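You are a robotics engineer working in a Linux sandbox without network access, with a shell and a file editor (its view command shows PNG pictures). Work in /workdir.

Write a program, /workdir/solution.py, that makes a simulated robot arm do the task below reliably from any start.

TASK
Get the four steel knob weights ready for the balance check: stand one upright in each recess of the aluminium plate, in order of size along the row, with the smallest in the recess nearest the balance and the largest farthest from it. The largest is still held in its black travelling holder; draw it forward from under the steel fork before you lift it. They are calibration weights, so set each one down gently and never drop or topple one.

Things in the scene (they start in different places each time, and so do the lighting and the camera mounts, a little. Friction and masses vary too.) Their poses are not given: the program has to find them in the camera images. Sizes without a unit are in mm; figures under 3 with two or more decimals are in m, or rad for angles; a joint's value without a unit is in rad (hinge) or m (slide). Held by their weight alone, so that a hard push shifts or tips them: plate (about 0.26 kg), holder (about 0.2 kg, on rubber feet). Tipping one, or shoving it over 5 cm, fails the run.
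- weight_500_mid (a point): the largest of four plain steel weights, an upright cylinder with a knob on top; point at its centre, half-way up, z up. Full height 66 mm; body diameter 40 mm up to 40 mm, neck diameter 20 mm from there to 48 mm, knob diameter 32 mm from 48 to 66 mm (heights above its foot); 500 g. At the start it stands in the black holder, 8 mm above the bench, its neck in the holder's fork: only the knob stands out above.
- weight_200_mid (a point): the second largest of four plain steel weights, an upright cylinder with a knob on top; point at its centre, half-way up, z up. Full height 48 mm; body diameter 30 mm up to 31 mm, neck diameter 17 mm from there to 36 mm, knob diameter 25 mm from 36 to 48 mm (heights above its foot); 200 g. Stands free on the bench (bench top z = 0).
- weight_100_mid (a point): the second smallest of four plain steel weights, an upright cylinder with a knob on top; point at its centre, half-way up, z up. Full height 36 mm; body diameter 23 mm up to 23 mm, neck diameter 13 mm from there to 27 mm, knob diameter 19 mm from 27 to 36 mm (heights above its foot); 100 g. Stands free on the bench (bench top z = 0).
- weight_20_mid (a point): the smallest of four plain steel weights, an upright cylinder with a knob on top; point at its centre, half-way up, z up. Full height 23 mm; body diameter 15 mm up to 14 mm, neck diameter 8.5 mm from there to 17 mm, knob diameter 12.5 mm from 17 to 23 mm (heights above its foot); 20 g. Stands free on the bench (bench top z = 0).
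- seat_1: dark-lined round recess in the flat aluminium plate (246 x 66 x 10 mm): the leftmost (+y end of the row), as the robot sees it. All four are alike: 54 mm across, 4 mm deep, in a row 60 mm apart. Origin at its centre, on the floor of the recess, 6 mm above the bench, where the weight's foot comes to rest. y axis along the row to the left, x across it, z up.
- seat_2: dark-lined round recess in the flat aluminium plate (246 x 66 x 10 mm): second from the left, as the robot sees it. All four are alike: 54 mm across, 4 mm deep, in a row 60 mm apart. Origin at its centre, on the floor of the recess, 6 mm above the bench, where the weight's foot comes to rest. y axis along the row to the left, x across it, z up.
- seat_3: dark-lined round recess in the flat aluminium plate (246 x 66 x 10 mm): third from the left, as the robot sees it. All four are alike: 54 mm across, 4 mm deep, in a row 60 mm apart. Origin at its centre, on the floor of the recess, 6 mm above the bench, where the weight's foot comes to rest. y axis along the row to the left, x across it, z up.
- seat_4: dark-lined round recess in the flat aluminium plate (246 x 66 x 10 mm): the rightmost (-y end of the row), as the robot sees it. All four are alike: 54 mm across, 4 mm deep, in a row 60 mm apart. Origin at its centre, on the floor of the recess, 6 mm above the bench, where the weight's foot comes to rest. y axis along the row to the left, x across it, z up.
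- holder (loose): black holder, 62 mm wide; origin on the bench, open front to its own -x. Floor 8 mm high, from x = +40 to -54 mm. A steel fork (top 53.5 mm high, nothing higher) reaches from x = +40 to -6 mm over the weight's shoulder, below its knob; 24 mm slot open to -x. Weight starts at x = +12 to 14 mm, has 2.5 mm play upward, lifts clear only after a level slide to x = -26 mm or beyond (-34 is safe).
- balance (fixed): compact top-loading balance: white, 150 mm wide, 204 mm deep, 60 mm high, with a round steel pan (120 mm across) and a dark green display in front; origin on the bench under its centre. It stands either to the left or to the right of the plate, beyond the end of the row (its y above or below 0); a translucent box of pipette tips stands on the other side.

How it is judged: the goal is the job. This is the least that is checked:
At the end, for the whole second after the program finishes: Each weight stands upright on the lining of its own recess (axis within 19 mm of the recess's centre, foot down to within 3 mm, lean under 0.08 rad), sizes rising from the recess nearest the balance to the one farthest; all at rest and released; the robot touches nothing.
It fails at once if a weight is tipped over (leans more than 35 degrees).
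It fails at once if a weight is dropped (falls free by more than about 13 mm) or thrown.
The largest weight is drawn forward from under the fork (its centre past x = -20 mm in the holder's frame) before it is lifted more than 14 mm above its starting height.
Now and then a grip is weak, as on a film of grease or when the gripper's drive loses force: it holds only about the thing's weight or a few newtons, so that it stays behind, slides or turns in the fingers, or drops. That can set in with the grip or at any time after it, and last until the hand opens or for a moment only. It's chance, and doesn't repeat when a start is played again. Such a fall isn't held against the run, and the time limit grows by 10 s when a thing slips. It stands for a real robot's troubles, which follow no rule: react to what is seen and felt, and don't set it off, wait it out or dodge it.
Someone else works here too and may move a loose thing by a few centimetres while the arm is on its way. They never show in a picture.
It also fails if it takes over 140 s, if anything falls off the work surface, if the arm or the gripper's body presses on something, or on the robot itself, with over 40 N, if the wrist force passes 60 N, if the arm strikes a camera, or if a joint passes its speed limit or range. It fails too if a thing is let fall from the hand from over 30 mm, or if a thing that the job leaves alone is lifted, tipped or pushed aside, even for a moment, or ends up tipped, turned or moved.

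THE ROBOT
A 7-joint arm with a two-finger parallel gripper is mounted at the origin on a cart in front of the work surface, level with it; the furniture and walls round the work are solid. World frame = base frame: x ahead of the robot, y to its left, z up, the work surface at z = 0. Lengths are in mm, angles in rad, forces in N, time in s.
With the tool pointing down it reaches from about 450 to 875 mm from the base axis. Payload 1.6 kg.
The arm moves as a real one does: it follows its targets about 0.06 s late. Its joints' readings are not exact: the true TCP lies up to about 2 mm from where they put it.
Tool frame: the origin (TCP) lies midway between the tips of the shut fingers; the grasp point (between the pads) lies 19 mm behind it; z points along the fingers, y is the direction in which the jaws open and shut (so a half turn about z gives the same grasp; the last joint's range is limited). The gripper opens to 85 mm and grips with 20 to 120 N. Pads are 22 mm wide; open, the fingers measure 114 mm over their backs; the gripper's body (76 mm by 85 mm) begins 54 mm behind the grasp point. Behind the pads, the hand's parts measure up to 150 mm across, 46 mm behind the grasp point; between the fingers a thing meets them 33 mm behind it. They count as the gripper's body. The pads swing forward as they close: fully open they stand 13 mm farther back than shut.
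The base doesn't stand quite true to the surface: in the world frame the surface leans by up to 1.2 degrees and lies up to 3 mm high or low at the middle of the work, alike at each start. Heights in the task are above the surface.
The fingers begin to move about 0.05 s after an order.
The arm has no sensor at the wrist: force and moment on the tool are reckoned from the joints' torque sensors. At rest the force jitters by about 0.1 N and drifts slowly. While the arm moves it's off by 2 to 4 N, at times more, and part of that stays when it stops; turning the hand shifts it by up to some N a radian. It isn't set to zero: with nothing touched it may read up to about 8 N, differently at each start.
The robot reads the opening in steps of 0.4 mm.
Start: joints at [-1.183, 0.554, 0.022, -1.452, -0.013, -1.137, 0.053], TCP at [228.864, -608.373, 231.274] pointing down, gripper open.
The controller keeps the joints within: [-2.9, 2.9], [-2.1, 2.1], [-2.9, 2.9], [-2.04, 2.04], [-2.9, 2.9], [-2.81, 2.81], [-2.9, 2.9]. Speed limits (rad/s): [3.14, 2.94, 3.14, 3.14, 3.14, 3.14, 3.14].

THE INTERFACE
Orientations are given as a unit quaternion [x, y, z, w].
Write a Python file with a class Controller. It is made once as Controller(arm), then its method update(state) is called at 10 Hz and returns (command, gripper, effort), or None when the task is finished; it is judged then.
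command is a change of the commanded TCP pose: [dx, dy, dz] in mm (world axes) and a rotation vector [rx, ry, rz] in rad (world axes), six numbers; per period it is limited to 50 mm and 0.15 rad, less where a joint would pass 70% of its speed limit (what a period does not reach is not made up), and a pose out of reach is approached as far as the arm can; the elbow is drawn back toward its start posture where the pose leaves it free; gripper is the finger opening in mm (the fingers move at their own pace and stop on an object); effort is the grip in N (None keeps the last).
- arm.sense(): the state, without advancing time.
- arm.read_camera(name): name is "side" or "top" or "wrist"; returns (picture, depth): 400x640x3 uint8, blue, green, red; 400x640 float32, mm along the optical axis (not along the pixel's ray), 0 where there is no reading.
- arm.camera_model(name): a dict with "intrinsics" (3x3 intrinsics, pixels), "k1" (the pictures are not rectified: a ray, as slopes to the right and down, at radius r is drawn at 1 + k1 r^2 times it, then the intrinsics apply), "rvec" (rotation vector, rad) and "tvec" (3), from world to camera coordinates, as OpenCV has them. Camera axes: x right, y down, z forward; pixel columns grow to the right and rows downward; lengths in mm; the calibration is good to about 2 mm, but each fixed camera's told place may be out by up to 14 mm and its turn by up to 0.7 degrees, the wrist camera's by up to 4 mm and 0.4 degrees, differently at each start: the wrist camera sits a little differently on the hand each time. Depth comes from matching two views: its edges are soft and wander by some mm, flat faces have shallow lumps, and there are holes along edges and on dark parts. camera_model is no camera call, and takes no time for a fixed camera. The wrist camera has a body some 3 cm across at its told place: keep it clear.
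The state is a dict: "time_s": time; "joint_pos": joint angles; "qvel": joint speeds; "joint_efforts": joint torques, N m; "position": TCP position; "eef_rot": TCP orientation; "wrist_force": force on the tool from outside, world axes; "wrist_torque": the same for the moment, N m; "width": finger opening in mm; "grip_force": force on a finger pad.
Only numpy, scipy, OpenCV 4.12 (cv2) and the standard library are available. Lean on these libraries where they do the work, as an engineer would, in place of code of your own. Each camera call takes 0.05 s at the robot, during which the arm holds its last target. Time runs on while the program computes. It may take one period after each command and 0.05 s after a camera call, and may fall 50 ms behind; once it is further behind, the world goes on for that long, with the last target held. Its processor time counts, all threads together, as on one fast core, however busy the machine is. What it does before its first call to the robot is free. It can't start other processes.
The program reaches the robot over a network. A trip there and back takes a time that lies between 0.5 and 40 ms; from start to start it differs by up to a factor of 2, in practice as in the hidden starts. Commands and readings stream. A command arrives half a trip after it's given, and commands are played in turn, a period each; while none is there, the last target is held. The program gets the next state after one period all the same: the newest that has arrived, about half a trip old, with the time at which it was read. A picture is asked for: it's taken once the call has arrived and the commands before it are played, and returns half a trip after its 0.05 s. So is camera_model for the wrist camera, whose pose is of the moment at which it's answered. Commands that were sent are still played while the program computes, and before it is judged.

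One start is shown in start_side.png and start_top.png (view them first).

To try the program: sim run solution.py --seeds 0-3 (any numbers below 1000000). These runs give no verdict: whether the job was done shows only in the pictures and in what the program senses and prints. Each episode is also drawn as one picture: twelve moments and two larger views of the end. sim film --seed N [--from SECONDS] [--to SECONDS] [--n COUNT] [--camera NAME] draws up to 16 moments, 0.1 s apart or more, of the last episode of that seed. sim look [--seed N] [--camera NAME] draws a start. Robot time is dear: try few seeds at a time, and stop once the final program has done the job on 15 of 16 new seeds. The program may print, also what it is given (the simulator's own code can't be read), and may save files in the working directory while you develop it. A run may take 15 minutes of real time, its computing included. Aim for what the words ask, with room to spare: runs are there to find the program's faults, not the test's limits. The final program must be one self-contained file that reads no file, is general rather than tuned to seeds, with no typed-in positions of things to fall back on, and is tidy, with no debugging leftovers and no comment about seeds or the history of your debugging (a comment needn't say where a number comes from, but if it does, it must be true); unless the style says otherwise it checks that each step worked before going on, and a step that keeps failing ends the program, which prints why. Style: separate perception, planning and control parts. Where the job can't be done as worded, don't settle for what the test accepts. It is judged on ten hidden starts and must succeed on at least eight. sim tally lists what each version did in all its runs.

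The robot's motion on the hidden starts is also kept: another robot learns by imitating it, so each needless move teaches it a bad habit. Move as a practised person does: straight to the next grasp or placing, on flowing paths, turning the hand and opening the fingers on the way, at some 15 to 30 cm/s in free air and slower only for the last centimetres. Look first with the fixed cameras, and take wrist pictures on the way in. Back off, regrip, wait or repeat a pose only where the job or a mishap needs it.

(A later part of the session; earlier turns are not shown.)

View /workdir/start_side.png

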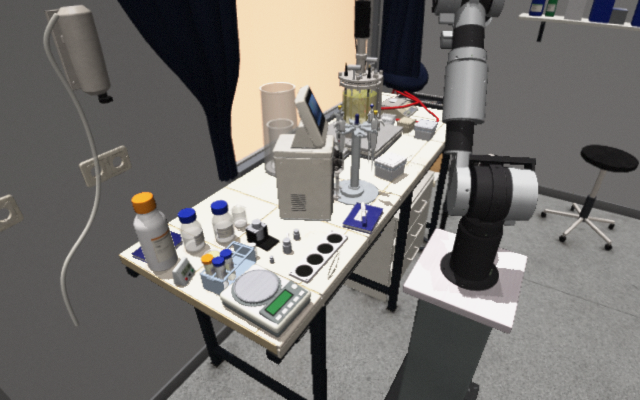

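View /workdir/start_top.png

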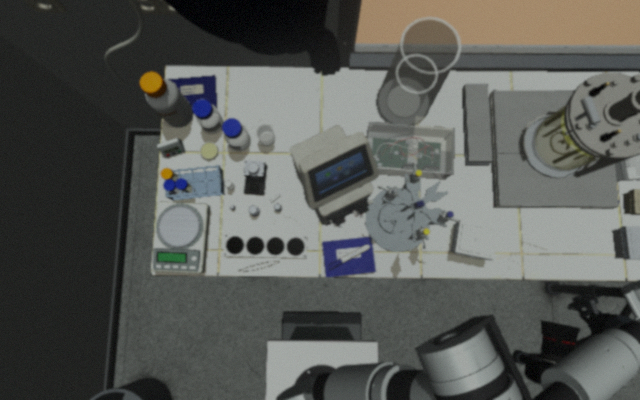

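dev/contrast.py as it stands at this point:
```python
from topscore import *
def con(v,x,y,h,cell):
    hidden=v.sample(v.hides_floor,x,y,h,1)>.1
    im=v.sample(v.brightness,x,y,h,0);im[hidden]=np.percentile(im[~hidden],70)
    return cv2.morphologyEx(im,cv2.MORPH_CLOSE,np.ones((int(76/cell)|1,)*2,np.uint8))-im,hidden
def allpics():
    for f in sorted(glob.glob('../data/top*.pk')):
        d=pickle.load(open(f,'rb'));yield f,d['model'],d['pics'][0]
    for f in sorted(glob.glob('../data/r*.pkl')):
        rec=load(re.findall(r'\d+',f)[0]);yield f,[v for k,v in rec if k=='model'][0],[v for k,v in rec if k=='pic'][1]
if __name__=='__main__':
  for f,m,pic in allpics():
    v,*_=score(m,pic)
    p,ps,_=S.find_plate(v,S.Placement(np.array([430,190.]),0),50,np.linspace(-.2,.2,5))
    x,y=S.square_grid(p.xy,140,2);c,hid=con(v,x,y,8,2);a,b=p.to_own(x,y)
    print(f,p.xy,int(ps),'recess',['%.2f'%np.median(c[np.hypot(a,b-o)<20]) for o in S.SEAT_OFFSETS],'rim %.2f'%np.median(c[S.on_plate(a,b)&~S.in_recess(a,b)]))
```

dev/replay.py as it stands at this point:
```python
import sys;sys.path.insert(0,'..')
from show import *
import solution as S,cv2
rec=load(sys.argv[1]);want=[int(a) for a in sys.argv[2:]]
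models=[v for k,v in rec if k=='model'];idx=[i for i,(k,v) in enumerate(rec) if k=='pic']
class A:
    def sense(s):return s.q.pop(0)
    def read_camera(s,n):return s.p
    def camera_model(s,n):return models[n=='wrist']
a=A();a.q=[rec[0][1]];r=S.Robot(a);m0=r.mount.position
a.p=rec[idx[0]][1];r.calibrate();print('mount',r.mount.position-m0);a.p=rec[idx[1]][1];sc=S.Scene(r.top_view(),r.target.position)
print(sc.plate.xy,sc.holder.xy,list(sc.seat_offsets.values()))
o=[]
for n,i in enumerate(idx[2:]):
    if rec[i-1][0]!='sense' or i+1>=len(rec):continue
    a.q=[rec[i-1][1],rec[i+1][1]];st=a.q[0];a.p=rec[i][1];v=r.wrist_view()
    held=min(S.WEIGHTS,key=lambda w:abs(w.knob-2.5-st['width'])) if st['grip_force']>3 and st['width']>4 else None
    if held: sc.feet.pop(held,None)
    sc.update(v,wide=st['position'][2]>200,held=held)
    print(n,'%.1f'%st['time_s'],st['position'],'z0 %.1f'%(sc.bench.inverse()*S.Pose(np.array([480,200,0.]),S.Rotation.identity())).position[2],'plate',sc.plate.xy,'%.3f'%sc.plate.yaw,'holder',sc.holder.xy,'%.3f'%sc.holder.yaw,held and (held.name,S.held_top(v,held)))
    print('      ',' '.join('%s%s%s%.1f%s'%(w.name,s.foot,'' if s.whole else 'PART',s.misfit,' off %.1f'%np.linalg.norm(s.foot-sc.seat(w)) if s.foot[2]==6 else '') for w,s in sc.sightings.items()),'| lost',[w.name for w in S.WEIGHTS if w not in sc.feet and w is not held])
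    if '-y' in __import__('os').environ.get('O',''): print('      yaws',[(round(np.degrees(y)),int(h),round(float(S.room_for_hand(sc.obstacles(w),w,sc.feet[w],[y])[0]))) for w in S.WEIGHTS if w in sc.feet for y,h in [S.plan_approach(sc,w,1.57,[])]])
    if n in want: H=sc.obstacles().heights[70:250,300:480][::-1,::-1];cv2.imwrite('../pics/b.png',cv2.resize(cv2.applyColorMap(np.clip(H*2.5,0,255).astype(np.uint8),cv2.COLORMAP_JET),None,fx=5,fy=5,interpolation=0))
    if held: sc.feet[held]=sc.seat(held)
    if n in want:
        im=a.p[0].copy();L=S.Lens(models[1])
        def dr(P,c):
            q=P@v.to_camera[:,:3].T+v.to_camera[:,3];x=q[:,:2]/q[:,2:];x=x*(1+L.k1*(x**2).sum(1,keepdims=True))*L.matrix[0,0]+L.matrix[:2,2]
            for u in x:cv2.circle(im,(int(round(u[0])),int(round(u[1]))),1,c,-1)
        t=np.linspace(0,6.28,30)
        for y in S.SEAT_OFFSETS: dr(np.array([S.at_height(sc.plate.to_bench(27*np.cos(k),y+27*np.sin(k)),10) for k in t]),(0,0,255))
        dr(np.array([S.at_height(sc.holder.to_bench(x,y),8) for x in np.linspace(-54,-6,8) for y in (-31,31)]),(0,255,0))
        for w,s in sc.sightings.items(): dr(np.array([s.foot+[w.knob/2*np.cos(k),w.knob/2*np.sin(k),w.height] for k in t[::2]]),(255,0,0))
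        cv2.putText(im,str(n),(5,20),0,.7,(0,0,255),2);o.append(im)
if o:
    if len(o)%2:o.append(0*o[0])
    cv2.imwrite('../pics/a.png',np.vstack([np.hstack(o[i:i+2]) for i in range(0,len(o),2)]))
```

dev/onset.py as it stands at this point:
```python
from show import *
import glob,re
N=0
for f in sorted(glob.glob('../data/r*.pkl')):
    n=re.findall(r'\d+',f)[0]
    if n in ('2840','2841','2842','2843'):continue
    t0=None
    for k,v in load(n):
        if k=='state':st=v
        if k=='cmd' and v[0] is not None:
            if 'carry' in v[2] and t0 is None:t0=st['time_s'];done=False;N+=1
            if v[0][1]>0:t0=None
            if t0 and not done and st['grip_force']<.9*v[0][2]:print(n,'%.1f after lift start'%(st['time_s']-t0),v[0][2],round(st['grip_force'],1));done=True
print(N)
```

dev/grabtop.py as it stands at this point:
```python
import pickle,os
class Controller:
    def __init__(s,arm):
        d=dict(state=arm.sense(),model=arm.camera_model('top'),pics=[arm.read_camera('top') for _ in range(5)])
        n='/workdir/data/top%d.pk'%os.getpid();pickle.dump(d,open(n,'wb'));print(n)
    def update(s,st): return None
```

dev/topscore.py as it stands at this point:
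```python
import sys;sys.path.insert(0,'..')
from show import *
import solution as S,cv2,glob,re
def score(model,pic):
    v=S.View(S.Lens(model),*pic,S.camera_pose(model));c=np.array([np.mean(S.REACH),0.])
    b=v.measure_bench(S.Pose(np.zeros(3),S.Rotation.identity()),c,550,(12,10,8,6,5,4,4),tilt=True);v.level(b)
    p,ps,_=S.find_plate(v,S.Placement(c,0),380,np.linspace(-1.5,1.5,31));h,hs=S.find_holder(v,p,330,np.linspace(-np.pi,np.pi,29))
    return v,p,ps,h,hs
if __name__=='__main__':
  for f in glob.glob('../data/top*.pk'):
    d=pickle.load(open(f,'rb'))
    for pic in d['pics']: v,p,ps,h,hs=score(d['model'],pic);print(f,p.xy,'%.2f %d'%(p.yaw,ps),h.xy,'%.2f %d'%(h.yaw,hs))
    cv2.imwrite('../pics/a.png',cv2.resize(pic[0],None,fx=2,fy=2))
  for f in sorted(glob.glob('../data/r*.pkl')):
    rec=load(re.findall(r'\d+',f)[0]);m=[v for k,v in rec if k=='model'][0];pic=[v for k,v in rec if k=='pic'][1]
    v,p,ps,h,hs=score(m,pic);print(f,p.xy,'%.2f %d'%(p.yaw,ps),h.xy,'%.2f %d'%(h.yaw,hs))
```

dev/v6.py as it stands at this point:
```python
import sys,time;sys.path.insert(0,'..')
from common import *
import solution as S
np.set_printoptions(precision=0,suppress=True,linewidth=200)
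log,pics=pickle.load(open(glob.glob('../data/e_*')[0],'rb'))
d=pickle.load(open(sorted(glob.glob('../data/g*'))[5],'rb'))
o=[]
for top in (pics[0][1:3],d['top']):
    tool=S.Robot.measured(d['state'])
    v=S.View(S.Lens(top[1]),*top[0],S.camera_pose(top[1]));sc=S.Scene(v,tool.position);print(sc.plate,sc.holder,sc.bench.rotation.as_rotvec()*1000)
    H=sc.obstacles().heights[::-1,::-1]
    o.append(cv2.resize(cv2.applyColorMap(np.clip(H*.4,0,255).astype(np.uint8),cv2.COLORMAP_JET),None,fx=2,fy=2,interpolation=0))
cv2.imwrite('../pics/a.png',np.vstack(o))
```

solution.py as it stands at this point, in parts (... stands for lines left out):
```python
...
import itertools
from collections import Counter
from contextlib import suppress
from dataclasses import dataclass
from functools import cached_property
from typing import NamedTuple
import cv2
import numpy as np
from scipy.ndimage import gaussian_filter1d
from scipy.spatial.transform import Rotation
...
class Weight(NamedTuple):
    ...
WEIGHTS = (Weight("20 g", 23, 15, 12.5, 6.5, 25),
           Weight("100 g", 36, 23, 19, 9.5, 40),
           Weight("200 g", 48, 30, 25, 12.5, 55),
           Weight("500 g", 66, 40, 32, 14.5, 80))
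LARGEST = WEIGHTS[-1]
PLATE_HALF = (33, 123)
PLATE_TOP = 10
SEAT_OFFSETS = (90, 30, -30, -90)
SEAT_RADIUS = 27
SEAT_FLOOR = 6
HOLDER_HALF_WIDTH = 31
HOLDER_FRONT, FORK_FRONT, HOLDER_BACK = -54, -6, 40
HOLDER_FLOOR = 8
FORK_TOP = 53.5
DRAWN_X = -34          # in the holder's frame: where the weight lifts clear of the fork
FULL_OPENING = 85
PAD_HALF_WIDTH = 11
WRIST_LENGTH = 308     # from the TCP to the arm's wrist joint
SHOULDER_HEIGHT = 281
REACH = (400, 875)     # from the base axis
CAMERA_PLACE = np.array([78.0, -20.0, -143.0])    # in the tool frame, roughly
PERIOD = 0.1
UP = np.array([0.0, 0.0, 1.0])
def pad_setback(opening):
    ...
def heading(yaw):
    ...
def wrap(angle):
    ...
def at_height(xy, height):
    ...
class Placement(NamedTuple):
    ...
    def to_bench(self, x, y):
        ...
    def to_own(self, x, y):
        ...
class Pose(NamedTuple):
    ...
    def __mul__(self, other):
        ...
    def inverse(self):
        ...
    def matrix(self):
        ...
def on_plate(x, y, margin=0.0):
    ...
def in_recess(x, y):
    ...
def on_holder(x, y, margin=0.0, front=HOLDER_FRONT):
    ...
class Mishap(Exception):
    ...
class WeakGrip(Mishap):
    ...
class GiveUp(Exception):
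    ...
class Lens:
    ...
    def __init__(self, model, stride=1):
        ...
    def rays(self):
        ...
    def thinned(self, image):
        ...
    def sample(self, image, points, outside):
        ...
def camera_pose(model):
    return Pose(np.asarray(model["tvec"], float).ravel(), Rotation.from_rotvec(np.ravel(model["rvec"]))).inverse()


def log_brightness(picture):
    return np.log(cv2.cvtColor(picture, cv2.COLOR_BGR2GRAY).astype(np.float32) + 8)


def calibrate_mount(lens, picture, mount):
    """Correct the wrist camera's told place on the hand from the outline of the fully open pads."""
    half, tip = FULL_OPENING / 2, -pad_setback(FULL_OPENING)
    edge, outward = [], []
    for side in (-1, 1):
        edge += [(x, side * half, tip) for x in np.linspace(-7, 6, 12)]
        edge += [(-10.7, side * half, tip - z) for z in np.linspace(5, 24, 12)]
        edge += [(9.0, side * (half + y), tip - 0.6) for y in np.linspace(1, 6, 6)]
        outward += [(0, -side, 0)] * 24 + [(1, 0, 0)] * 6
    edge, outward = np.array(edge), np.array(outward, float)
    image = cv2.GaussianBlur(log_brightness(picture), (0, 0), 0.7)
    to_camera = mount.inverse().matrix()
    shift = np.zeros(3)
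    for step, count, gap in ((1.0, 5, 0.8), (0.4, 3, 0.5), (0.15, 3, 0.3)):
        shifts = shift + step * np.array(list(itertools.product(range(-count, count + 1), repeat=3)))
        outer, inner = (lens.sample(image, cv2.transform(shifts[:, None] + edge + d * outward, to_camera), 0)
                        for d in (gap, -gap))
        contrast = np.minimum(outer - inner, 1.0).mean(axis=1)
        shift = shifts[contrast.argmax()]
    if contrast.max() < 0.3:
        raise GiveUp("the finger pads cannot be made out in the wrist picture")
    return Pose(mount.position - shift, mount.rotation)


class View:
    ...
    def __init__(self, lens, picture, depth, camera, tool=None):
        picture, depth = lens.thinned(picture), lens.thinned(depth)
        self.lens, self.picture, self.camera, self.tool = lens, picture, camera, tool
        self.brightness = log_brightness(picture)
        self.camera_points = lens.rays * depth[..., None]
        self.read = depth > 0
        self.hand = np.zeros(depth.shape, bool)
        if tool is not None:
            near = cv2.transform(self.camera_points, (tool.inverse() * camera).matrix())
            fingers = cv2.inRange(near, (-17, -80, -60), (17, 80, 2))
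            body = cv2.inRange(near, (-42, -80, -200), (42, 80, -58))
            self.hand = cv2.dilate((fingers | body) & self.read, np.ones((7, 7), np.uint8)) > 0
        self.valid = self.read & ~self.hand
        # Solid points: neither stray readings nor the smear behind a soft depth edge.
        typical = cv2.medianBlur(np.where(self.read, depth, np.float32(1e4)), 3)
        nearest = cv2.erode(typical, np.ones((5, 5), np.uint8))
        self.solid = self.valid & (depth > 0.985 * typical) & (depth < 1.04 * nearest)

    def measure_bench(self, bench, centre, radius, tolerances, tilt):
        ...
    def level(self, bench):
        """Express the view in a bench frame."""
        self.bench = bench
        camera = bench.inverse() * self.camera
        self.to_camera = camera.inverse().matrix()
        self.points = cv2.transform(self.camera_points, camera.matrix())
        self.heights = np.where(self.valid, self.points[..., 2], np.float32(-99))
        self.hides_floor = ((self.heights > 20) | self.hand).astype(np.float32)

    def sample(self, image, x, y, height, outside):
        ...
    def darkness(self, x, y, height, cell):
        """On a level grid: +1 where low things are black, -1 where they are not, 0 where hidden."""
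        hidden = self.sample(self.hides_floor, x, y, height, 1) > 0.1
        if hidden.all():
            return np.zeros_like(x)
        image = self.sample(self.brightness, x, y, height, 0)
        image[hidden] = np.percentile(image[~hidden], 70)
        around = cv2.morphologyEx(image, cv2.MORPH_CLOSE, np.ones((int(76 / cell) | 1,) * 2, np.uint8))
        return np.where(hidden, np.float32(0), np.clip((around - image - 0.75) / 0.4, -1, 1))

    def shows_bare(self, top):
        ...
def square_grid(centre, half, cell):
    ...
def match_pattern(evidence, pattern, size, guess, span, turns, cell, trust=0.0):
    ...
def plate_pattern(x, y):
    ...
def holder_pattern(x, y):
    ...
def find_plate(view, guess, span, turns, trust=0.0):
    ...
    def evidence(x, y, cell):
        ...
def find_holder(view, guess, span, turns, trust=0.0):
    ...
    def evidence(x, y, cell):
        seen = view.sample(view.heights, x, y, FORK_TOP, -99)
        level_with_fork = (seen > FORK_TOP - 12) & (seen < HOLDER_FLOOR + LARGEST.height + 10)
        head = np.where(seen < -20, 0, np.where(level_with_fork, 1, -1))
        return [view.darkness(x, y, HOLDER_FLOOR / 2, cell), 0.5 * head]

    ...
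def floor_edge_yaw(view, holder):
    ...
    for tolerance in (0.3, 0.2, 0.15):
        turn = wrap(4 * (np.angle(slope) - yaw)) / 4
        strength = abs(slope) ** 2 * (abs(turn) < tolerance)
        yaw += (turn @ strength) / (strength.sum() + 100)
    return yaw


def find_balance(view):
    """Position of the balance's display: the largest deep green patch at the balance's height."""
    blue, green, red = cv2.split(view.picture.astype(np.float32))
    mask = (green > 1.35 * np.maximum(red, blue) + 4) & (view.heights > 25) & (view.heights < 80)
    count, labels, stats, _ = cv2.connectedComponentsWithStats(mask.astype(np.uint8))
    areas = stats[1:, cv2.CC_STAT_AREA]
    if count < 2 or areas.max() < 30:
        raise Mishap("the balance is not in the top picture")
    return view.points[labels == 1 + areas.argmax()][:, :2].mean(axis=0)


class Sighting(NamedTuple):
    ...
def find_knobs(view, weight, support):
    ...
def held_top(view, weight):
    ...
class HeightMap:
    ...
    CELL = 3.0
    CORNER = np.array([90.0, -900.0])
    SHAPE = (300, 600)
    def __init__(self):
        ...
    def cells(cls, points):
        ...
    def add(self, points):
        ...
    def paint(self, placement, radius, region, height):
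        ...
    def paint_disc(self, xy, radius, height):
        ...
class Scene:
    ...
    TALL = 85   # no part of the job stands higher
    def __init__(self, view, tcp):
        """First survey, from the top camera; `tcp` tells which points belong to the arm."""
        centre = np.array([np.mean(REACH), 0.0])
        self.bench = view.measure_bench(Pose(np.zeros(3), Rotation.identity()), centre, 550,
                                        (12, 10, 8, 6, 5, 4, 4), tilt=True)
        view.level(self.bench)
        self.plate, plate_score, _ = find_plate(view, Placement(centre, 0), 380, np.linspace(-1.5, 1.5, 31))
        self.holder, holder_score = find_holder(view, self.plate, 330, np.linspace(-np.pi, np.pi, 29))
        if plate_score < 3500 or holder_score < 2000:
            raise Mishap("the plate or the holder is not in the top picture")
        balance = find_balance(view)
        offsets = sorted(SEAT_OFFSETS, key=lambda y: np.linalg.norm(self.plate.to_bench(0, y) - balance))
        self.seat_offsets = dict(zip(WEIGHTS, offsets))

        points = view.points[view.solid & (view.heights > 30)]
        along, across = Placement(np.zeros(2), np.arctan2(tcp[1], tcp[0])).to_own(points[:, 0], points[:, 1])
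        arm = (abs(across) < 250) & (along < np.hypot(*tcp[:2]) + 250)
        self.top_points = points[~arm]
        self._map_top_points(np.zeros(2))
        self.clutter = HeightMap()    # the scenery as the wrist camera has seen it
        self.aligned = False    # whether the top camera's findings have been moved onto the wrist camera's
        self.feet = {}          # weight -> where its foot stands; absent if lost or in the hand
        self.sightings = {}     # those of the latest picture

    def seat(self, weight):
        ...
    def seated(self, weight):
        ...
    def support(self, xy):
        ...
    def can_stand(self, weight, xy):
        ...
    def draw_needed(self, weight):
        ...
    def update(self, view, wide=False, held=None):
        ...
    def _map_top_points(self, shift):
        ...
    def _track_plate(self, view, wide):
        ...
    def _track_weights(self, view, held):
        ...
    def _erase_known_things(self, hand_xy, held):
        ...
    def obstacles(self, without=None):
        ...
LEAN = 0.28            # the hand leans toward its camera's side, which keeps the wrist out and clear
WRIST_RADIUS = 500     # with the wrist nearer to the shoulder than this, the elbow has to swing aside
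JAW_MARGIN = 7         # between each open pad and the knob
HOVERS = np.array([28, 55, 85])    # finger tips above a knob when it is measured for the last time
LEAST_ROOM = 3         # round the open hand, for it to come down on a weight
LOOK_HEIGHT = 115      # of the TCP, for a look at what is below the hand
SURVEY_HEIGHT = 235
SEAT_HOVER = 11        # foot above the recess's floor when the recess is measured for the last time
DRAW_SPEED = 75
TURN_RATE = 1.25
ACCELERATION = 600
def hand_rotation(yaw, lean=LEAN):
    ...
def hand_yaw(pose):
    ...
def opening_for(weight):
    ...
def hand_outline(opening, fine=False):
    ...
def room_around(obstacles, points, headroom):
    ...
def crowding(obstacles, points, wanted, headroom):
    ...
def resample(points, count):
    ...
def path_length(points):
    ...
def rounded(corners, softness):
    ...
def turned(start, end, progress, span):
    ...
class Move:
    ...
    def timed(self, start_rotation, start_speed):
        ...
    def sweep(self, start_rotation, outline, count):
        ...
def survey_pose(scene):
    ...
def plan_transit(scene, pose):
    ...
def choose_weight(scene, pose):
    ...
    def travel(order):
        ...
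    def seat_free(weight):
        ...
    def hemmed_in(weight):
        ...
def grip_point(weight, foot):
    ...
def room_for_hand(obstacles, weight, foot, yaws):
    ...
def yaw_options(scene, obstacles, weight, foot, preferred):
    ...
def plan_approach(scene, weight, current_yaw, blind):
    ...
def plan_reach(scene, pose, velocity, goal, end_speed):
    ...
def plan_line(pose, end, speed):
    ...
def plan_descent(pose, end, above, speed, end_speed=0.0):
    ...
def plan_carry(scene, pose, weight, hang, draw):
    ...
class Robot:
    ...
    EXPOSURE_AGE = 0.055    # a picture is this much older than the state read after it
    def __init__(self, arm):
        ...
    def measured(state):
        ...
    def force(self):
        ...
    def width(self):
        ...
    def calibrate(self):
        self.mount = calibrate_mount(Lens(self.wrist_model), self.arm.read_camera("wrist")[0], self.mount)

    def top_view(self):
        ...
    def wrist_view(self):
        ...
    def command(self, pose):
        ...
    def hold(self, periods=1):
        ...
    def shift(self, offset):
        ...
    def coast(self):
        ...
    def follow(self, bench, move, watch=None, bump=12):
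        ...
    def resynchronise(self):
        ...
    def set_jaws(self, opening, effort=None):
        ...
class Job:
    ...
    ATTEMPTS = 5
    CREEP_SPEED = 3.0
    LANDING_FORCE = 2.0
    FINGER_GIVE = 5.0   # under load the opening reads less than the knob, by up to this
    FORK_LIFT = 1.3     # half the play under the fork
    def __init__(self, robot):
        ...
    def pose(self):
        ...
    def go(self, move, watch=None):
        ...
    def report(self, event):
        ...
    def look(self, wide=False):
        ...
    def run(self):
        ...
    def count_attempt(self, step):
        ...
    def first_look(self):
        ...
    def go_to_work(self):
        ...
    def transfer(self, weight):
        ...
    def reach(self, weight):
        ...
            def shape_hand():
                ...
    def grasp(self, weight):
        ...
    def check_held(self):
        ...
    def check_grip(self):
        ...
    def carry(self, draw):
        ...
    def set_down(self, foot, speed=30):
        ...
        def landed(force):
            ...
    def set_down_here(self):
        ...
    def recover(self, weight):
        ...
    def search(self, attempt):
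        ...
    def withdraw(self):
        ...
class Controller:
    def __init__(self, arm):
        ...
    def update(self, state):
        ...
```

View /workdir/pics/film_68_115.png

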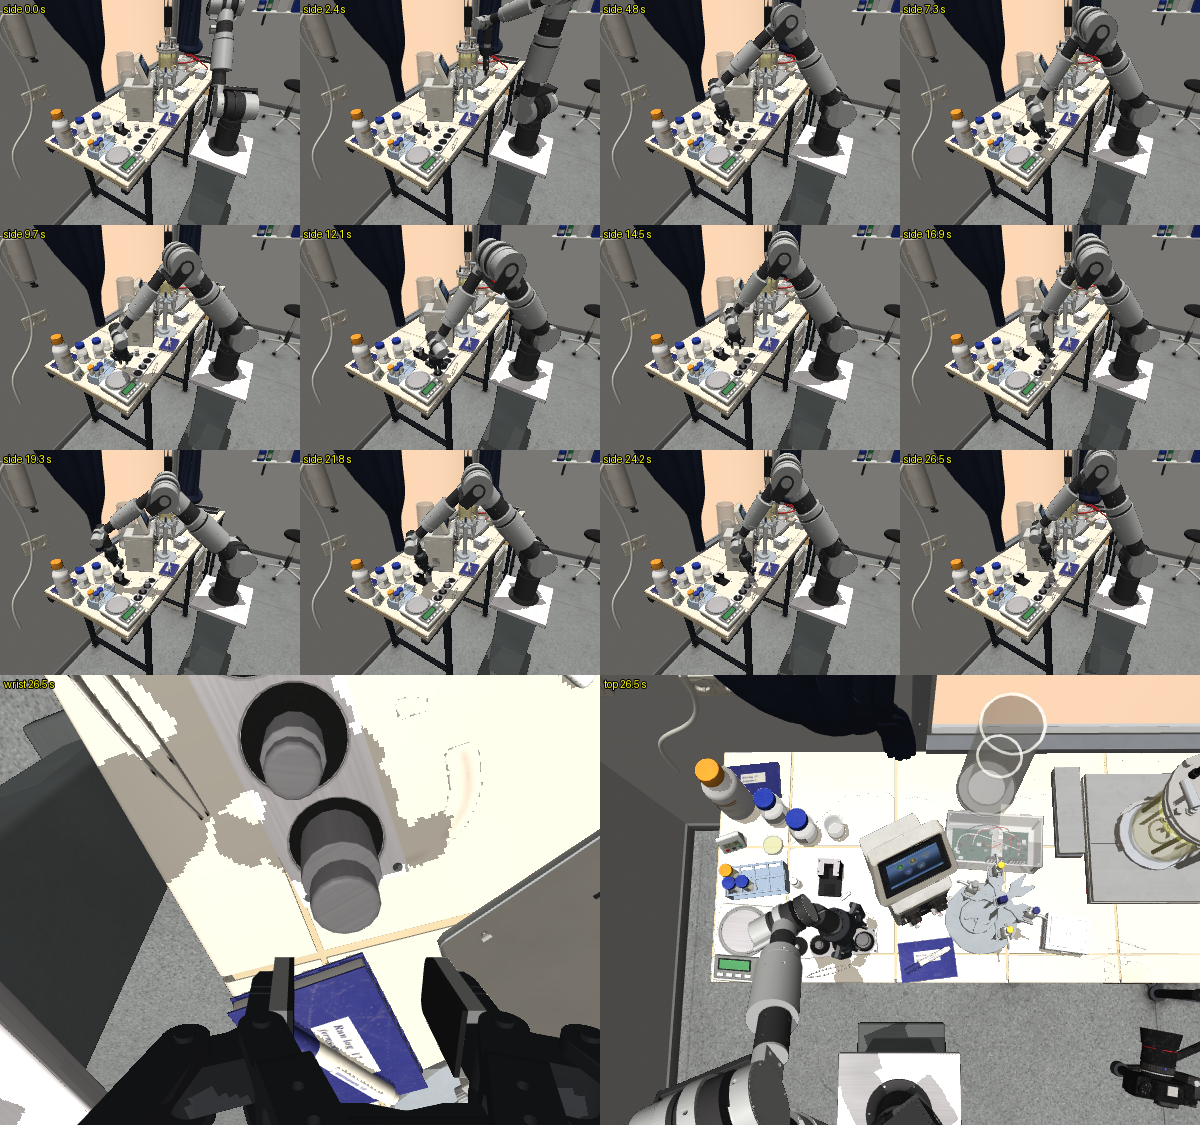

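```bash
cd /workdir/dev && cat > wcon.py <<'E'
from contrast import *
import io,contextlib
src=open('replay.py').read().replace("    if held: sc.feet[held]=sc.seat(held)","    HOOK(n,v,sc,st)\n    if held: sc.feet[held]=sc.seat(held)")
for f in sorted(glob.glob('../data/r*.pkl')):
    res=[]
    def HOOK(n,v,sc,st):
        p=sc.plate;x,y=S.square_grid(p.xy,140,2);c,hid=con(v,x,y,8,2);a,b=p.to_own(x,y)
        r=[np.percentile(c[m],75) for o in S.SEAT_OFFSETS for m in [(np.hypot(a,b-o)<24)&~hid] if m.sum()>150]
        m=S.on_plate(a,b,-2)&~hid&(np.hypot(a,np.minimum(abs(abs(b)-90),abs(abs(b)-30)))>31)
        if r and m.sum()>20:res.append((min(r),np.percentile(c[m],75)))
    sys.argv=['x',re.findall(r'\d+',f)[0]]
    try:
        with contextlib.redirect_stdout(io.StringIO()): exec(src,{'HOOK':HOOK,'__name__':'x'})
    except Exception as e: pass
    if res: print(f,'survey recess %.2f rim %.2f'%res[0],'all: min recess %.2f max rim %.2f'%(min(r[0] for r in res),max(r[1] for r in res)))
E
python3 wcon.py
```

```bash
cd /workdir/dev && cat > variants.py <<'E'
from contrast import *
def mk(level,width,off,dim):
    def darkness(self,x,y,height,cell):
        hf=self.hides_floor
        if off: hf=np.maximum(hf,np.float32(self.valid&(self.heights<-20)))
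        hidden=self.sample(hf,x,y,height,1)>0.1
        if hidden.all(): return np.zeros_like(x)
        image=self.sample(self.brightness,x,y,height,0);image[hidden]=np.percentile(image[~hidden],70)
        c=cv2.morphologyEx(image,cv2.MORPH_CLOSE,np.ones((int(76/cell)|1,)*2,np.uint8))-image
        return np.where(hidden,np.float32(0),np.clip((c-level)/width,-1,1))
    return darkness
P=list(allpics());P=[P[0]]+P[1::2]
V=[score(m,p)[0] for f,m,p in P]
for a in [(.75,.4,0,1),(.75,.4,1,1),(.5,.3,0,1),(.5,.3,1,1),(.45,.25,1,1),(.4,.25,1,1)]:
    S.View.darkness=mk(*a);T=[];F=[];H=[];HF=[]
    for v in V:
        p,ps,_=S.find_plate(v,S.Placement(np.array([430,190.]),0),50,np.linspace(-.2,.2,5));T.append(ps)
        h,hs=S.find_holder(v,p,330,np.linspace(-np.pi,np.pi,29));H.append(hs if abs(h.xy-[635,205]).max()<50 else -1)
        keep=v.hides_floor.copy()
        X,Y=v.points[...,0],v.points[...,1]
        # hide the true things to get the best false match
        g=S.square_grid((0,0),1,1)
        m=np.zeros(keep.shape,np.uint8)
        for q,r in ((p,(40,130)),(h,(60,45))):
            c=np.array([S.at_height(q.to_bench(i*r[0],j*r[1]),5) for i,j in((-1,-1),(1,-1),(1,1),(-1,1))])@v.to_camera[:,:3].T+v.to_camera[:,3]
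            cv2.fillConvexPoly(m,np.int32(c[:,:2]/c[:,2:]*v.lens.matrix[0,0]+v.lens.matrix[:2,2]),1)
        v.hides_floor=np.maximum(keep,m)
        q,qs,_=S.find_plate(v,S.Placement(np.array([637.5,0]),0),380,np.linspace(-1.5,1.5,31));F.append((int(qs),q.xy.tolist()))
        q,qs=S.find_holder(v,p,330,np.linspace(-np.pi,np.pi,29));HF.append(int(qs));v.hides_floor=keep
    print(a,'true glare %d min %d'%(T[0],min(T[1:])),'false',max(F),'holder min %d false %d'%(min(H),max(HF)))
E
python3 variants.py
```

```text
../data/r2110.pkl survey recess 1.22 rim 0.59 all: min recess 1.22 max rim 0.66
../data/r2111.pkl survey recess 1.83 rim 0.11 all: min recess 1.69 max rim 0.87
../data/r2112.pkl survey recess 1.67 rim 0.26 all: min recess 1.63 max rim 0.56
../data/r2114.pkl survey recess 1.74 rim 0.26 all: min recess 1.69 max rim 0.59
../data/r2142.pkl survey recess 1.08 rim 0.31 all: min recess 1.08 max rim 0.56
../data/r2145.pkl survey recess 1.74 rim 0.52 all: min recess 1.63 max rim 0.61
../data/r2148.pkl survey recess 1.68 rim 0.05 all: min recess 1.66 max rim 0.52
../data/r2166.pkl survey recess 1.77 rim 0.31 all: min recess 1.73 max rim 0.43
../data/r2361.pkl survey recess 1.67 rim 0.26 all: min recess 1.62 max rim 0.56
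../data/r2364.pkl survey recess 1.30 rim 0.48 all: min recess 1.28 max rim 0.71
../data/r2366.pkl survey recess 1.15 rim 0.64 all: min recess 1.15 max rim 0.70
../data/r2371.pkl survey recess 1.18 rim 0.02 all: min recess 1.18 max rim 0.54
../data/r2396.pkl survey recess 1.15 rim 0.24 all: min recess 1.15 max rim 0.78
../data/r2410.pkl survey recess 1.61 rim 0.35 all: min recess 1.56 max rim 0.61
../data/r2420.pkl survey recess 1.71 rim 0.37 all: min recess 1.47 max rim 0.74
../data/r2428.pkl survey recess 1.11 rim 0.54 all: min recess 1.07 max rim 0.61
../data/r2672.pkl survey recess 1.67 rim 0.26 all: min recess 1.62 max rim 0.57
../data/r2676.pkl survey recess 1.15 rim 0.25 all: min recess 1.15 max rim 0.78
../data/r2677.pkl survey recess 1.22 rim 0.04 all: min recess 1.22 max rim 0.67
../data/r2678.pkl survey recess 1.70 rim 0.35 all: min recess 1.46 max rim 0.74
../data/r2711.pkl survey recess 1.67 rim 0.05 all: min recess 1.63 max rim 0.64
../data/r2719.pkl survey recess 1.76 rim 0.30 all: min recess 1.67 max rim 0.56
../data/r2723.pkl survey recess 1.70 rim 0.08 all: min recess 1.69 max rim 0.39
../data/r2726.pkl survey recess 1.67 rim 0.03 all: min recess 1.67 max rim 0.70
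../data/r2840.pkl survey recess 1.71 rim 0.04 all: min recess 1.71 max rim 0.49
../data/r2841.pkl survey recess 1.66 rim 0.17 all: min recess 1.56 max rim 0.77
../data/r2842.pkl survey recess 1.69 rim 0.38 all: min recess 1.14 max rim 0.47
../data/r2843.pkl survey recess 1.70 rim 0.10 all: min recess 1.59 max rim 0.61
../data/r3318.pkl survey recess 1.77 rim 0.07 all: min recess 1.69 max rim 0.66
../data/r3319.pkl survey recess 1.69 rim 0.25 all: min recess 1.60 max rim 0.69
../data/r3610.pkl survey recess 1.70 rim 0.52 all: min recess 1.62 max rim 0.80
```

```text
(0.75, 0.4, 0, 1) true glare 4642 min 7460 false (4068, [1010.5, 377.0]) holder min 7636 false 7053
(0.75, 0.4, 1, 1) true glare 4642 min 7460 false (3211, [1019.5, 148.0]) holder min 7636 false 5478
(0.5, 0.3, 0, 1) true glare 8834 min 9125 false (4102, [992.5, 354.0]) holder min 7205 false 6832
(0.5, 0.3, 1, 1) true glare 8834 min 9125 false (3211, [1019.5, 148.0]) holder min 7205 false 6032
(0.45, 0.25, 1, 1) true glare 9344 min 9078 false (3211, [1019.5, 148.0]) holder min 7019 false 6097
(0.4, 0.25, 1, 1) true glare 9734 min 8992 false (3211, [1019.5, 148.0]) holder min 6751 false 6081
```

```bash
cd /workdir && python3 - <<'E'
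s=open('solution.py').read()
def rep(a,b):
    global s
    assert s.count(a)==1,a
    s=s.replace(a,b)
rep('''        self.brightness = log_brightness(picture)
''','''        self.brightness = log_brightness(picture)
        # Black is this much darker than its surroundings. Glare greys it from above; the hand's shadow is deep.
        self.black = 0.5 if tool is None else 0.75
''')
rep('''        self.hides_floor = ((self.heights > 20) | self.hand).astype(np.float32)
''','''        self.off_bench = (self.valid & (abs(self.heights) > 20) | self.hand).astype(np.float32)
''')
rep('''0 where hidden."""
        hidden = self.sample(self.hides_floor,''','''0 where the bench is not seen."""
        hidden = self.sample(self.off_bench,''')
rep("(around - image - 0.75) / 0.4","(around - image - self.black) / 0.4")
rep("plate_score < 3500","plate_score < 4500")
open('solution.py','w').write(s)
E
awk 'length>120' solution.py; cd dev; sed -i 's/hides_floor/off_bench/g' contrast.py
cat > margin2.py <<'E'
from contrast import *
for f,m,pic in allpics():
    v,p,ps,h,hs=score(m,pic);keep=v.off_bench.copy()
    M=np.zeros(keep.shape,np.uint8)
    for q,r in ((p,(40,130)),(h,(60,45))):
        c=np.array([S.at_height(q.to_bench(i*r[0],j*r[1]),5) for i,j in((-1,-1),(1,-1),(1,1),(-1,1))])@v.to_camera[:,:3].T+v.to_camera[:,3]
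        M[:]=0;cv2.fillConvexPoly(M,np.int32(c[:,:2]/c[:,2:]*v.lens.matrix[0,0]+v.lens.matrix[:2,2]),1)
        v.off_bench=np.maximum(keep,M)
        if q is p: a,fa,_=S.find_plate(v,S.Placement(np.array([637.5,0]),0),380,np.linspace(-1.5,1.5,31))
        else: b,fb=S.find_holder(v,p,330,np.linspace(-np.pi,np.pi,29))
    print(f[8:],p.xy,'%.2f'%p.yaw,int(ps),'/',int(fa),a.xy,'| holder',h.xy,'%.2f'%h.yaw,int(hs),'/',int(fb),b.xy)
E
python3 margin2.py
```

```text
top4347.pk [429.5 183.0] 0.08 8639 / 3157 [1023.5  282.0] | holder [612.5 187.0] -0.06 7801 / 5065 [ 367.5 -100.0]
r2110.pkl [419.5 215.0] 0.12 10313 / 3139 [1013.5  352.0] | holder [617.5 220.0] -0.05 7744 / 5800 [409.5 279.0]
r2111.pkl [434.5 195.0] -0.06 9963 / 3079 [1023.5  384.0] | holder [631.5 220.0] 0.20 8277 / 5196 [439.5 262.0]
r2112.pkl [422.5 193.0] 0.06 9161 / 2892 [1023.5  384.0] | holder [649.5 193.0] -0.06 8010 / 5065 [415.5 262.0]
r2114.pkl [439.5 193.0] -0.06 9504 / 2669 [349.5 -52.0] | holder [622.5 198.0] -0.27 7994 / 5414 [437.5 140.0]
r2142.pkl [455.5 177.0] 0.06 10177 / 2125 [360.5 -43.0] | holder [657.5 225.0] 0.25 8252 / 5248 [460.5 112.0]
r2145.pkl [442.5 173.0] -0.08 9479 / 2310 [1021.5  272.0] | holder [635.5 195.0] 0.20 8228 / 5110 [437.5 107.0]
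r2148.pkl [397.5 185.0] 0.10 10031 / 3210 [1014.5  163.0] | holder [607.5 185.0] -0.09 7500 / 5123 [392.5 254.0]
r2166.pkl [420.5 208.0] -0.08 10126 / 3122 [1023.5  225.0] | holder [632.5 203.0] -0.23 8152 / 5371 [415.5 138.0]
r2361.pkl [422.5 193.0] 0.06 9161 / 2892 [1023.5  384.0] | holder [649.5 193.0] -0.06 8010 / 5065 [415.5 262.0]
r2364.pkl [454.5 203.0] -0.06 9999 / 2519 [356.5 -40.0] | holder [636.5 231.0] -0.30 8036 / 5398 [ 387.5 -104.0]
r2366.pkl [435.5 187.0] 0.10 9686 / 2469 [359.5 -83.0] | holder [637.5 222.0] 0.15 8335 / 5425 [442.5 117.0]
r2371.pkl [434.5 198.0] -0.10 8899 / 3081 [1021.5  370.0] | holder [636.5 196.0] -0.08 8029 / 5639 [374.5 -90.0]
r2396.pkl [420.5 165.0] -0.04 10288 / 3211 [1019.5  148.0] | holder [632.5 175.0] 0.23 8304 / 5370 [420.5 100.0]
r2410.pkl [427.5 177.0] -0.04 9892 / 3306 [1012.5  317.0] | holder [612.5 208.0] 0.05 8251 / 5581 [ 360.5 -103.0]
r2420.pkl [429.5 198.0] -0.10 10010 / 2568 [1023.5  375.0] | holder [656.5 215.0] 0.06 7933 / 5477 [101.5  23.0]
r2428.pkl [434.5 212.0] -0.10 8358 / 2220 [354.5 -33.0] | holder [636.5 230.0] 0.03 7949 / 4904 [437.5 279.0]
r2672.pkl [422.5 193.0] 0.06 9161 / 2892 [1023.5  384.0] | holder [649.5 193.0] -0.06 8010 / 5065 [415.5 262.0]
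r2676.pkl [420.5 165.0] -0.04 10288 / 3211 [1019.5  148.0] | holder [632.5 175.0] 0.23 8304 / 5370 [420.5 100.0]
r2677.pkl [414.5 165.0] 0.02 9221 / 1779 [ 458.5 -120.0] | holder [627.5 175.0] 0.31 7393 / 6282 [412.5 213.0]
r2678.pkl [429.5 198.0] -0.10 10010 / 2568 [1023.5  375.0] | holder [656.5 215.0] 0.06 7933 / 5477 [101.5  23.0]
r2711.pkl [449.5 197.0] -0.10 9544 / 2547 [344.5 -32.0] | holder [654.5 237.0] -0.23 7710 / 4838 [446.5 130.0]
r2719.pkl [420.5 165.0] 0.02 10138 / 2546 [1023.5  232.0] | holder [633.5 220.0] 0.19 7918 / 5083 [418.5 160.0]
r2723.pkl [437.5 178.0] -0.10 9475 / 2692 [346.5 -62.0] | holder [640.5 208.0] -0.18 7247 / 5208 [437.5 185.0]
r2726.pkl [409.5 193.0] 0.02 9714 / 3012 [1015.5  373.0] | holder [626.5 226.0] -0.25 8069 / 5313 [411.5 261.0]
r2840.pkl [404.5 155.0] -0.02 9745 / 3104 [1012.5  334.0] | holder [604.5 190.0] 0.22 7100 / 4668 [402.5 223.0]
r2841.pkl [442.5 167.0] -0.04 10251 / 1936 [355.5 -63.0] | holder [657.5 214.0] -0.17 7652 / 5256 [440.5 174.0]
r2842.pkl [414.5 177.0] 0.04 8970 / 3018 [1010.5  251.0] | holder [632.5 212.0] -0.20 7939 / 5055 [414.5 172.0]
r2843.pkl [434.5 212.0] -0.10 9559 / 3150 [1016.5  377.0] | holder [612.5 215.0] 0.29 8048 / 5398 [429.5 200.0]
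r3318.pkl [444.5 170.0] 0.02 9575 / 2763 [1021.5  112.0] | holder [629.5 218.0] -0.07 8100 / 5244 [444.5 236.0]
r3319.pkl [429.5 192.0] -0.04 9220 / 2964 [349.5 -37.0] | holder [654.5 209.0] 0.02 7851 / 5189 [386.5 -91.0]
r3610.pkl [447.5 220.0] 0.00 10223 / 2050 [345.5 -18.0] | holder [649.5 212.0] 0.03 7855 / 5233 [447.5 155.0]
```

```bash
cd /workdir/dev && cat > margin3.py <<'E'
from contrast import *
P=[(f,score(m,p)) for f,m,p in allpics()]
hp=S.holder_pattern
for k in (1,1.5,2,3):
  S.holder_pattern=lambda x,y:[hp(x,y)[0],k*hp(x,y)[1]]
  R=[]
  for f,(v,p,ps,h0,_) in P:
    h,hs=S.find_holder(v,p,330,np.linspace(-np.pi,np.pi,29));keep=v.off_bench.copy();kh=v.heights.copy()
    M=np.zeros(keep.shape,np.uint8);r=(60,45)
    c=np.array([S.at_height(h0.to_bench(i*r[0],j*r[1]),5) for i,j in((-1,-1),(1,-1),(1,1),(-1,1))])@v.to_camera[:,:3].T+v.to_camera[:,3]
    cv2.fillConvexPoly(M,np.int32(c[:,:2]/c[:,2:]*v.lens.matrix[0,0]+v.lens.matrix[:2,2]),1)
    v.off_bench=np.maximum(keep,M);v.heights=np.where(M,np.float32(-99),kh)
    b,fb=S.find_holder(v,p,330,np.linspace(-np.pi,np.pi,29));v.off_bench=keep;v.heights=kh
    R.append((int(hs-fb),int(hs),int(fb),b.xy.tolist(),round(float(np.linalg.norm(h.xy-h0.xy)),1),round(float(abs(h.yaw-h0.yaw)),2)))
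  print(k,sorted(R)[:3],'max moved',max(r[4] for r in R),max(r[5] for r in R))
E
python3 margin3.py
```

```text
1 [(1111, 7393, 6282, [412.5, 213.0], 0.0, 0.0), (1943, 7744, 5800, [409.5, 279.0], 0.0, 0.0), (2038, 7247, 5208, [437.5, 185.0], 0.0, 0.0)] max moved 0.0 0.0
1.5 [(2011, 8720, 6709, [412.5, 213.0], 0.0, 0.0), (2527, 8694, 6166, [430.5, 126.0], 2.0, 0.0), (2667, 9012, 6344, [409.5, 279.0], 2.8, 0.0)] max moved 2.8 0.0
2 [(2911, 10047, 7136, [412.5, 213.0], 0.0, 0.0), (3403, 10164, 6760, [430.5, 126.0], 2.0, 0.0), (3416, 10305, 6889, [409.5, 279.0], 2.8, 0.0)] max moved 2.8 0.0
3 [(4825, 13240, 8415, [405.5, 372.0], 0.0, 0.0), (4914, 12892, 7978, [409.5, 279.0], 2.8, 0.0), (5053, 13104, 8050, [418.5, 378.0], 2.0, 0.0)] max moved 3.6 0.01
```

```bash
cd /workdir/dev && cat > hold.py <<'E'
from contrast import *
import io,contextlib
src=open('replay.py').read().replace("    if held: sc.feet[held]=sc.seat(held)","    HOOK(n,v,sc,st)\n    if held: sc.feet[held]=sc.seat(held)")
hp=S.holder_pattern;out={}
for k in (1,2):
  S.holder_pattern=lambda x,y:[hp(x,y)[0],k*hp(x,y)[1]]
  R=[];O=[]
  for f in sorted(glob.glob('../data/r*.pkl')):
    res=[]
    def HOOK(n,v,sc,st):
        s=sc.sightings.get(S.LARGEST)
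        if s and s.foot[2]==8 and np.linalg.norm(s.foot[:2]-st['position'][:2])<20: res.append((*sc.holder.to_own(*s.foot[:2]),sc.holder.yaw))
        O.extend(np.linalg.norm(s.foot-sc.seat(w)) for w,s in sc.sightings.items() if s.foot[2]==6)
    sys.argv=['x',re.findall(r'\d+',f)[0]]
    try:
        with contextlib.redirect_stdout(io.StringIO()): exec(src,{'HOOK':HOOK,'__name__':'x'})
    except Exception as e: print(f,e)
    if res:R.append(res[0])
  R=np.array(R);out[k]=R;print(k,len(R),'x',R[:,0].min().round(1),R[:,0].mean().round(1),R[:,0].max().round(1),'|y|max',abs(R[:,1]).max().round(1),'seat off max %.1f'%max(O))
print('yaw diff %.3f'%abs(out[1][:,2]-out[2][:,2]).max())
E
python3 hold.py
```

```text
1 27 x 12.2 13.7 15.5 |y|max 1.6 seat off max 4.3
2 27 x 12.0 13.5 15.5 |y|max 1.6 seat off max 4.3
yaw diff 0.017
```

```bash
cd /workdir && sed -i 's/return \[view.darkness(x, y, HOLDER_FLOOR \/ 2, cell), 0.5 \* head\]/return [view.darkness(x, y, HOLDER_FLOOR \/ 2, cell), head]/' solution.py && grep -n "HOLDER_FLOOR / 2, cell" solution.py
cat > dev/grabtop.py <<'E'
import pickle,os
class Controller:
    def __init__(s,arm):
        d=dict(state=arm.sense(),model=arm.camera_model('top'),wmodel=arm.camera_model('wrist'),wpic=arm.read_camera('wrist'),pics=[arm.read_camera('top')])
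        pickle.dump(d,open('/workdir/data/top%d.pk'%os.getpid(),'wb'))
    def update(s,st): return None
E
sim run dev/grabtop.py --seeds 200-211 | tail -1; sim run dev/grabtop.py --seeds 212-223 | tail -1
cat > dev/first.py <<'E'
from contrast import *
import inspect
ns=dict(vars(S));exec(inspect.getsource(S.calibrate_mount).replace("    return Pose(mount.position - shift, mount.rotation)","    return contrast.max(),shift"),ns)
exec(inspect.getsource(S.find_balance).replace("    return view.points","    return sorted(areas)[::-1][:2],view.points"),ns)
for f in sorted(glob.glob('../data/top*.pk')):
    d=pickle.load(open(f,'rb'));v,p,ps,h,hs=score(d['model'],d['pics'][0]);c=''
    if 'wpic' in d: c='pads %.2f %s'%ns['calibrate_mount'](S.Lens(d['wmodel']),d['wpic'][0],S.Robot.measured(d['state']).inverse()*S.camera_pose(d['wmodel']))
    x,y=S.square_grid(p.xy,140,2);k,hid=con(v,x,y,8,2);a,b=p.to_own(x,y);ar,bal=ns['find_balance'](v)
    sc=S.Scene(v,np.array(d['state']['position']));S.plan_transit(sc,sc.bench.inverse()*S.Robot.measured(d['state']))
    print(p.xy,'%.2f %d'%(p.yaw,ps),'c%.2f'%min(np.median(k[np.hypot(a,b-o)<20]) for o in S.SEAT_OFFSETS),h.xy,'%.2f %d'%(h.yaw,hs),'bal',[int(a) for a in ar],bal,c)
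E
cd dev; python3 first.py
```

```text
329:        return [view.darkness(x, y, HOLDER_FLOOR / 2, cell), head]
12 run
12 run
[429.5 183.0] 0.08 8639 c0.95 [614.5 185.0] -0.06 10529 bal [245, 1] [371.4 425.8] 
[424.5 175.0] -0.08 10149 c1.95 [629.5 195.0] -0.09 10343 bal [237, 2] [ 377.5 -415.3] pads 0.88 [ 1.9 -0.2  0.4]
[444.5 190.0] 0.02 9779 c1.93 [641.5 213.0] 0.03 11247 bal [226, 1] [395.3 445.5] pads 0.84 [ 0.0 -0.1  0.2]
[432.5 193.0] -0.06 9766 c1.82 [624.5 240.0] -0.02 10674 bal [246, 1] [ 385.3 -382.4] pads 0.73 [-0.5  1.1  2.4]
[430.5 173.0] 0.04 10086 c2.04 [637.5 198.0] 0.22 10801 bal [249, 1] [393.9 424.4] pads 0.91 [-1.9 -1.1 -0.4]
[440.5 183.0] -0.06 9161 c1.93 [630.5 183.0] -0.13 10773 bal [247] [404.7 418.9] pads 0.91 [ 0.4 -0.4 -0.1]
[442.5 170.0] -0.08 9498 c1.91 [634.5 190.0] -0.24 10825 bal [234, 1] [ 372.9 -415.2] pads 0.84 [ 3.9 -1.4 -2.8]
[434.5 172.0] -0.04 9499 c1.32 [644.5 187.0] 0.23 10793 bal [217] [ 389.1 -408.6] pads 0.77 [ 2.7  0.4 -0.0]
[407.5 173.0] 0.02 9640 c2.00 [632.5 200.0] -0.12 10069 bal [226, 1] [371.6 431.8] pads 0.91 [ 4.0 -1.8 -1.0]
[444.5 187.0] 0.00 9711 c2.06 [652.5 214.0] 0.26 10845 bal [235, 1] [394.2 431.4] pads 0.83 [ 1.9  2.4 -3.5]
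[422.5 168.0] -0.12 9208 c1.44 [625.5 198.0] 0.13 10687 bal [234, 1] [ 390.9 -422.2] pads 0.91 [ 1.0 -0.1 -3.2]
[435.5 162.0] 0.04 9893 c2.06 [620.5 184.0] -0.01 10637 bal [225, 1] [ 372.3 -453.6] pads 0.92 [-1.6  2.9 -0.7]
[419.5 168.0] 0.04 9584 c1.88 [621.5 218.0] 0.05 10478 bal [236, 1] [383.9 411.8] pads 0.76 [ 2.2  0.0 -1.5]
[435.5 168.0] 0.06 9942 c1.23 [628.5 185.0] 0.07 10935 bal [224, 1] [ 394.5 -420.7] pads 0.91 [-2.6 -1.4 -2.7]
[407.5 168.0] 0.10 9478 c1.30 [632.5 208.0] -0.29 10731 bal [222] [ 391.6 -413.5] pads 0.88 [ 2.0  1.6 -0.4]
[424.5 195.0] -0.02 9225 c1.36 [624.5 227.0] -0.24 11179 bal [225, 1] [ 373.6 -417.0] pads 0.78 [-0.1  1.0 -2.1]
[440.5 167.0] 0.08 9547 c2.04 [633.5 190.0] 0.06 10976 bal [232, 2] [377.5 434.4] pads 0.89 [ 1.9  0.8 -0.1]
[439.5 198.0] 0.02 9719 c2.02 [637.5 233.0] -0.01 10611 bal [219, 1] [373.0 431.7] pads 0.90 [2.9 2.8 1.5]
[444.5 208.0] 0.04 8954 c2.05 [632.5 242.0] 0.14 10613 bal [161] [ 399.1 -386.6] pads 0.92 [ 0.0  2.0 -0.3]
[440.5 178.0] 0.02 10349 c1.95 [619.5 187.0] -0.24 9840 bal [231] [375.3 419.7] pads 0.84 [ 1.0  2.5 -0.0]
[427.5 180.0] 0.14 9805 c1.13 [619.5 227.0] -0.19 10720 bal [228] [ 390.1 -414.5] pads 0.92 [ 1.3  1.4 -2.5]
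[442.5 170.0] 0.10 9158 c1.35 [630.5 218.0] 0.30 10952 bal [241] [391.2 428.0] pads 0.91 [ 1.7 -2.2 -0.2]
[417.5 177.0] 0.04 9591 c1.26 [622.5 224.0] -0.18 10609 bal [218, 2] [379.4 436.2] pads 0.65 [ 2.8  0.0 -1.6]
[420.5 183.0] 0.10 9318 c1.14 [647.5 185.0] 0.02 11110 bal [197, 1] [ 383.0 -428.5] pads 0.91 [-1.1  2.9 -3.5]
[447.5 193.0] -0.04 9333 c1.89 [649.5 211.0] 0.11 9901 bal [254, 2] [ 391.5 -408.3] pads 0.85 [-1.4  1.2  0.4]
```

```bash
cd /workdir && sed -i 's/holder_score < 2000/holder_score < 5000/' solution.py && python3 -c "import solution" && md5sum solution.py && sim run solution.py --seeds 120-127 2>&1 | tee dev/final_d.txt | grep -v drawn | sed 's/peaks (.*limit): //'
```

```text
ca10410579d72138a24d8364481f6fbe  solution.py
seed 120: ran (27.24 s)
  {'wrist_N': 9.44, 'joint_speed': 0.22}
seed 121: ran (27.27 s)
  {'wrist_N': 6.87, 'joint_speed': 0.35}; upsets: ['weight_20 was moved 15 mm at 4.2 s']
seed 122: ran (31.52 s, 0.12 s of it while the program computed)
  {'wrist_N': 9.07, 'joint_speed': 0.25}; upsets: ['weight_20 was moved 25 mm at 4.5 s']
  printed:
    6.3 s: the grip on the 200 g weight has gone weak
    6.7 s: the 200 g weight slipped from the fingers
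seed 123: ran (27.35 s, 0.08 s of it while the program computed)
  {'wrist_N': 8.41, 'joint_speed': 0.28}; upsets: ['weight_20 was moved 18 mm at 3.6 s']
seed 124: ran (27.83 s, 0.07 s of it while the program computed)
  {'wrist_N': 9.21, 'joint_speed': 0.34}
seed 125: ran (28.04 s, 0.06 s of it while the program computed)
  {'wrist_N': 9.47, 'joint_speed': 0.26}; upsets: ['weight_20 was moved 32 mm at 4.1 s']
  printed:
    5.0 s: the 20 g weight has been moved
seed 126: ran (27.42 s, 0.07 s of it while the program computed)
  {'wrist_N': 8.46, 'joint_speed': 0.29}; upsets: ['weight_20 was moved 18 mm at 4.3 s']
seed 127: ran (28.72 s)
  {'wrist_N': 9.6, 'joint_speed': 0.39}
8 run
```

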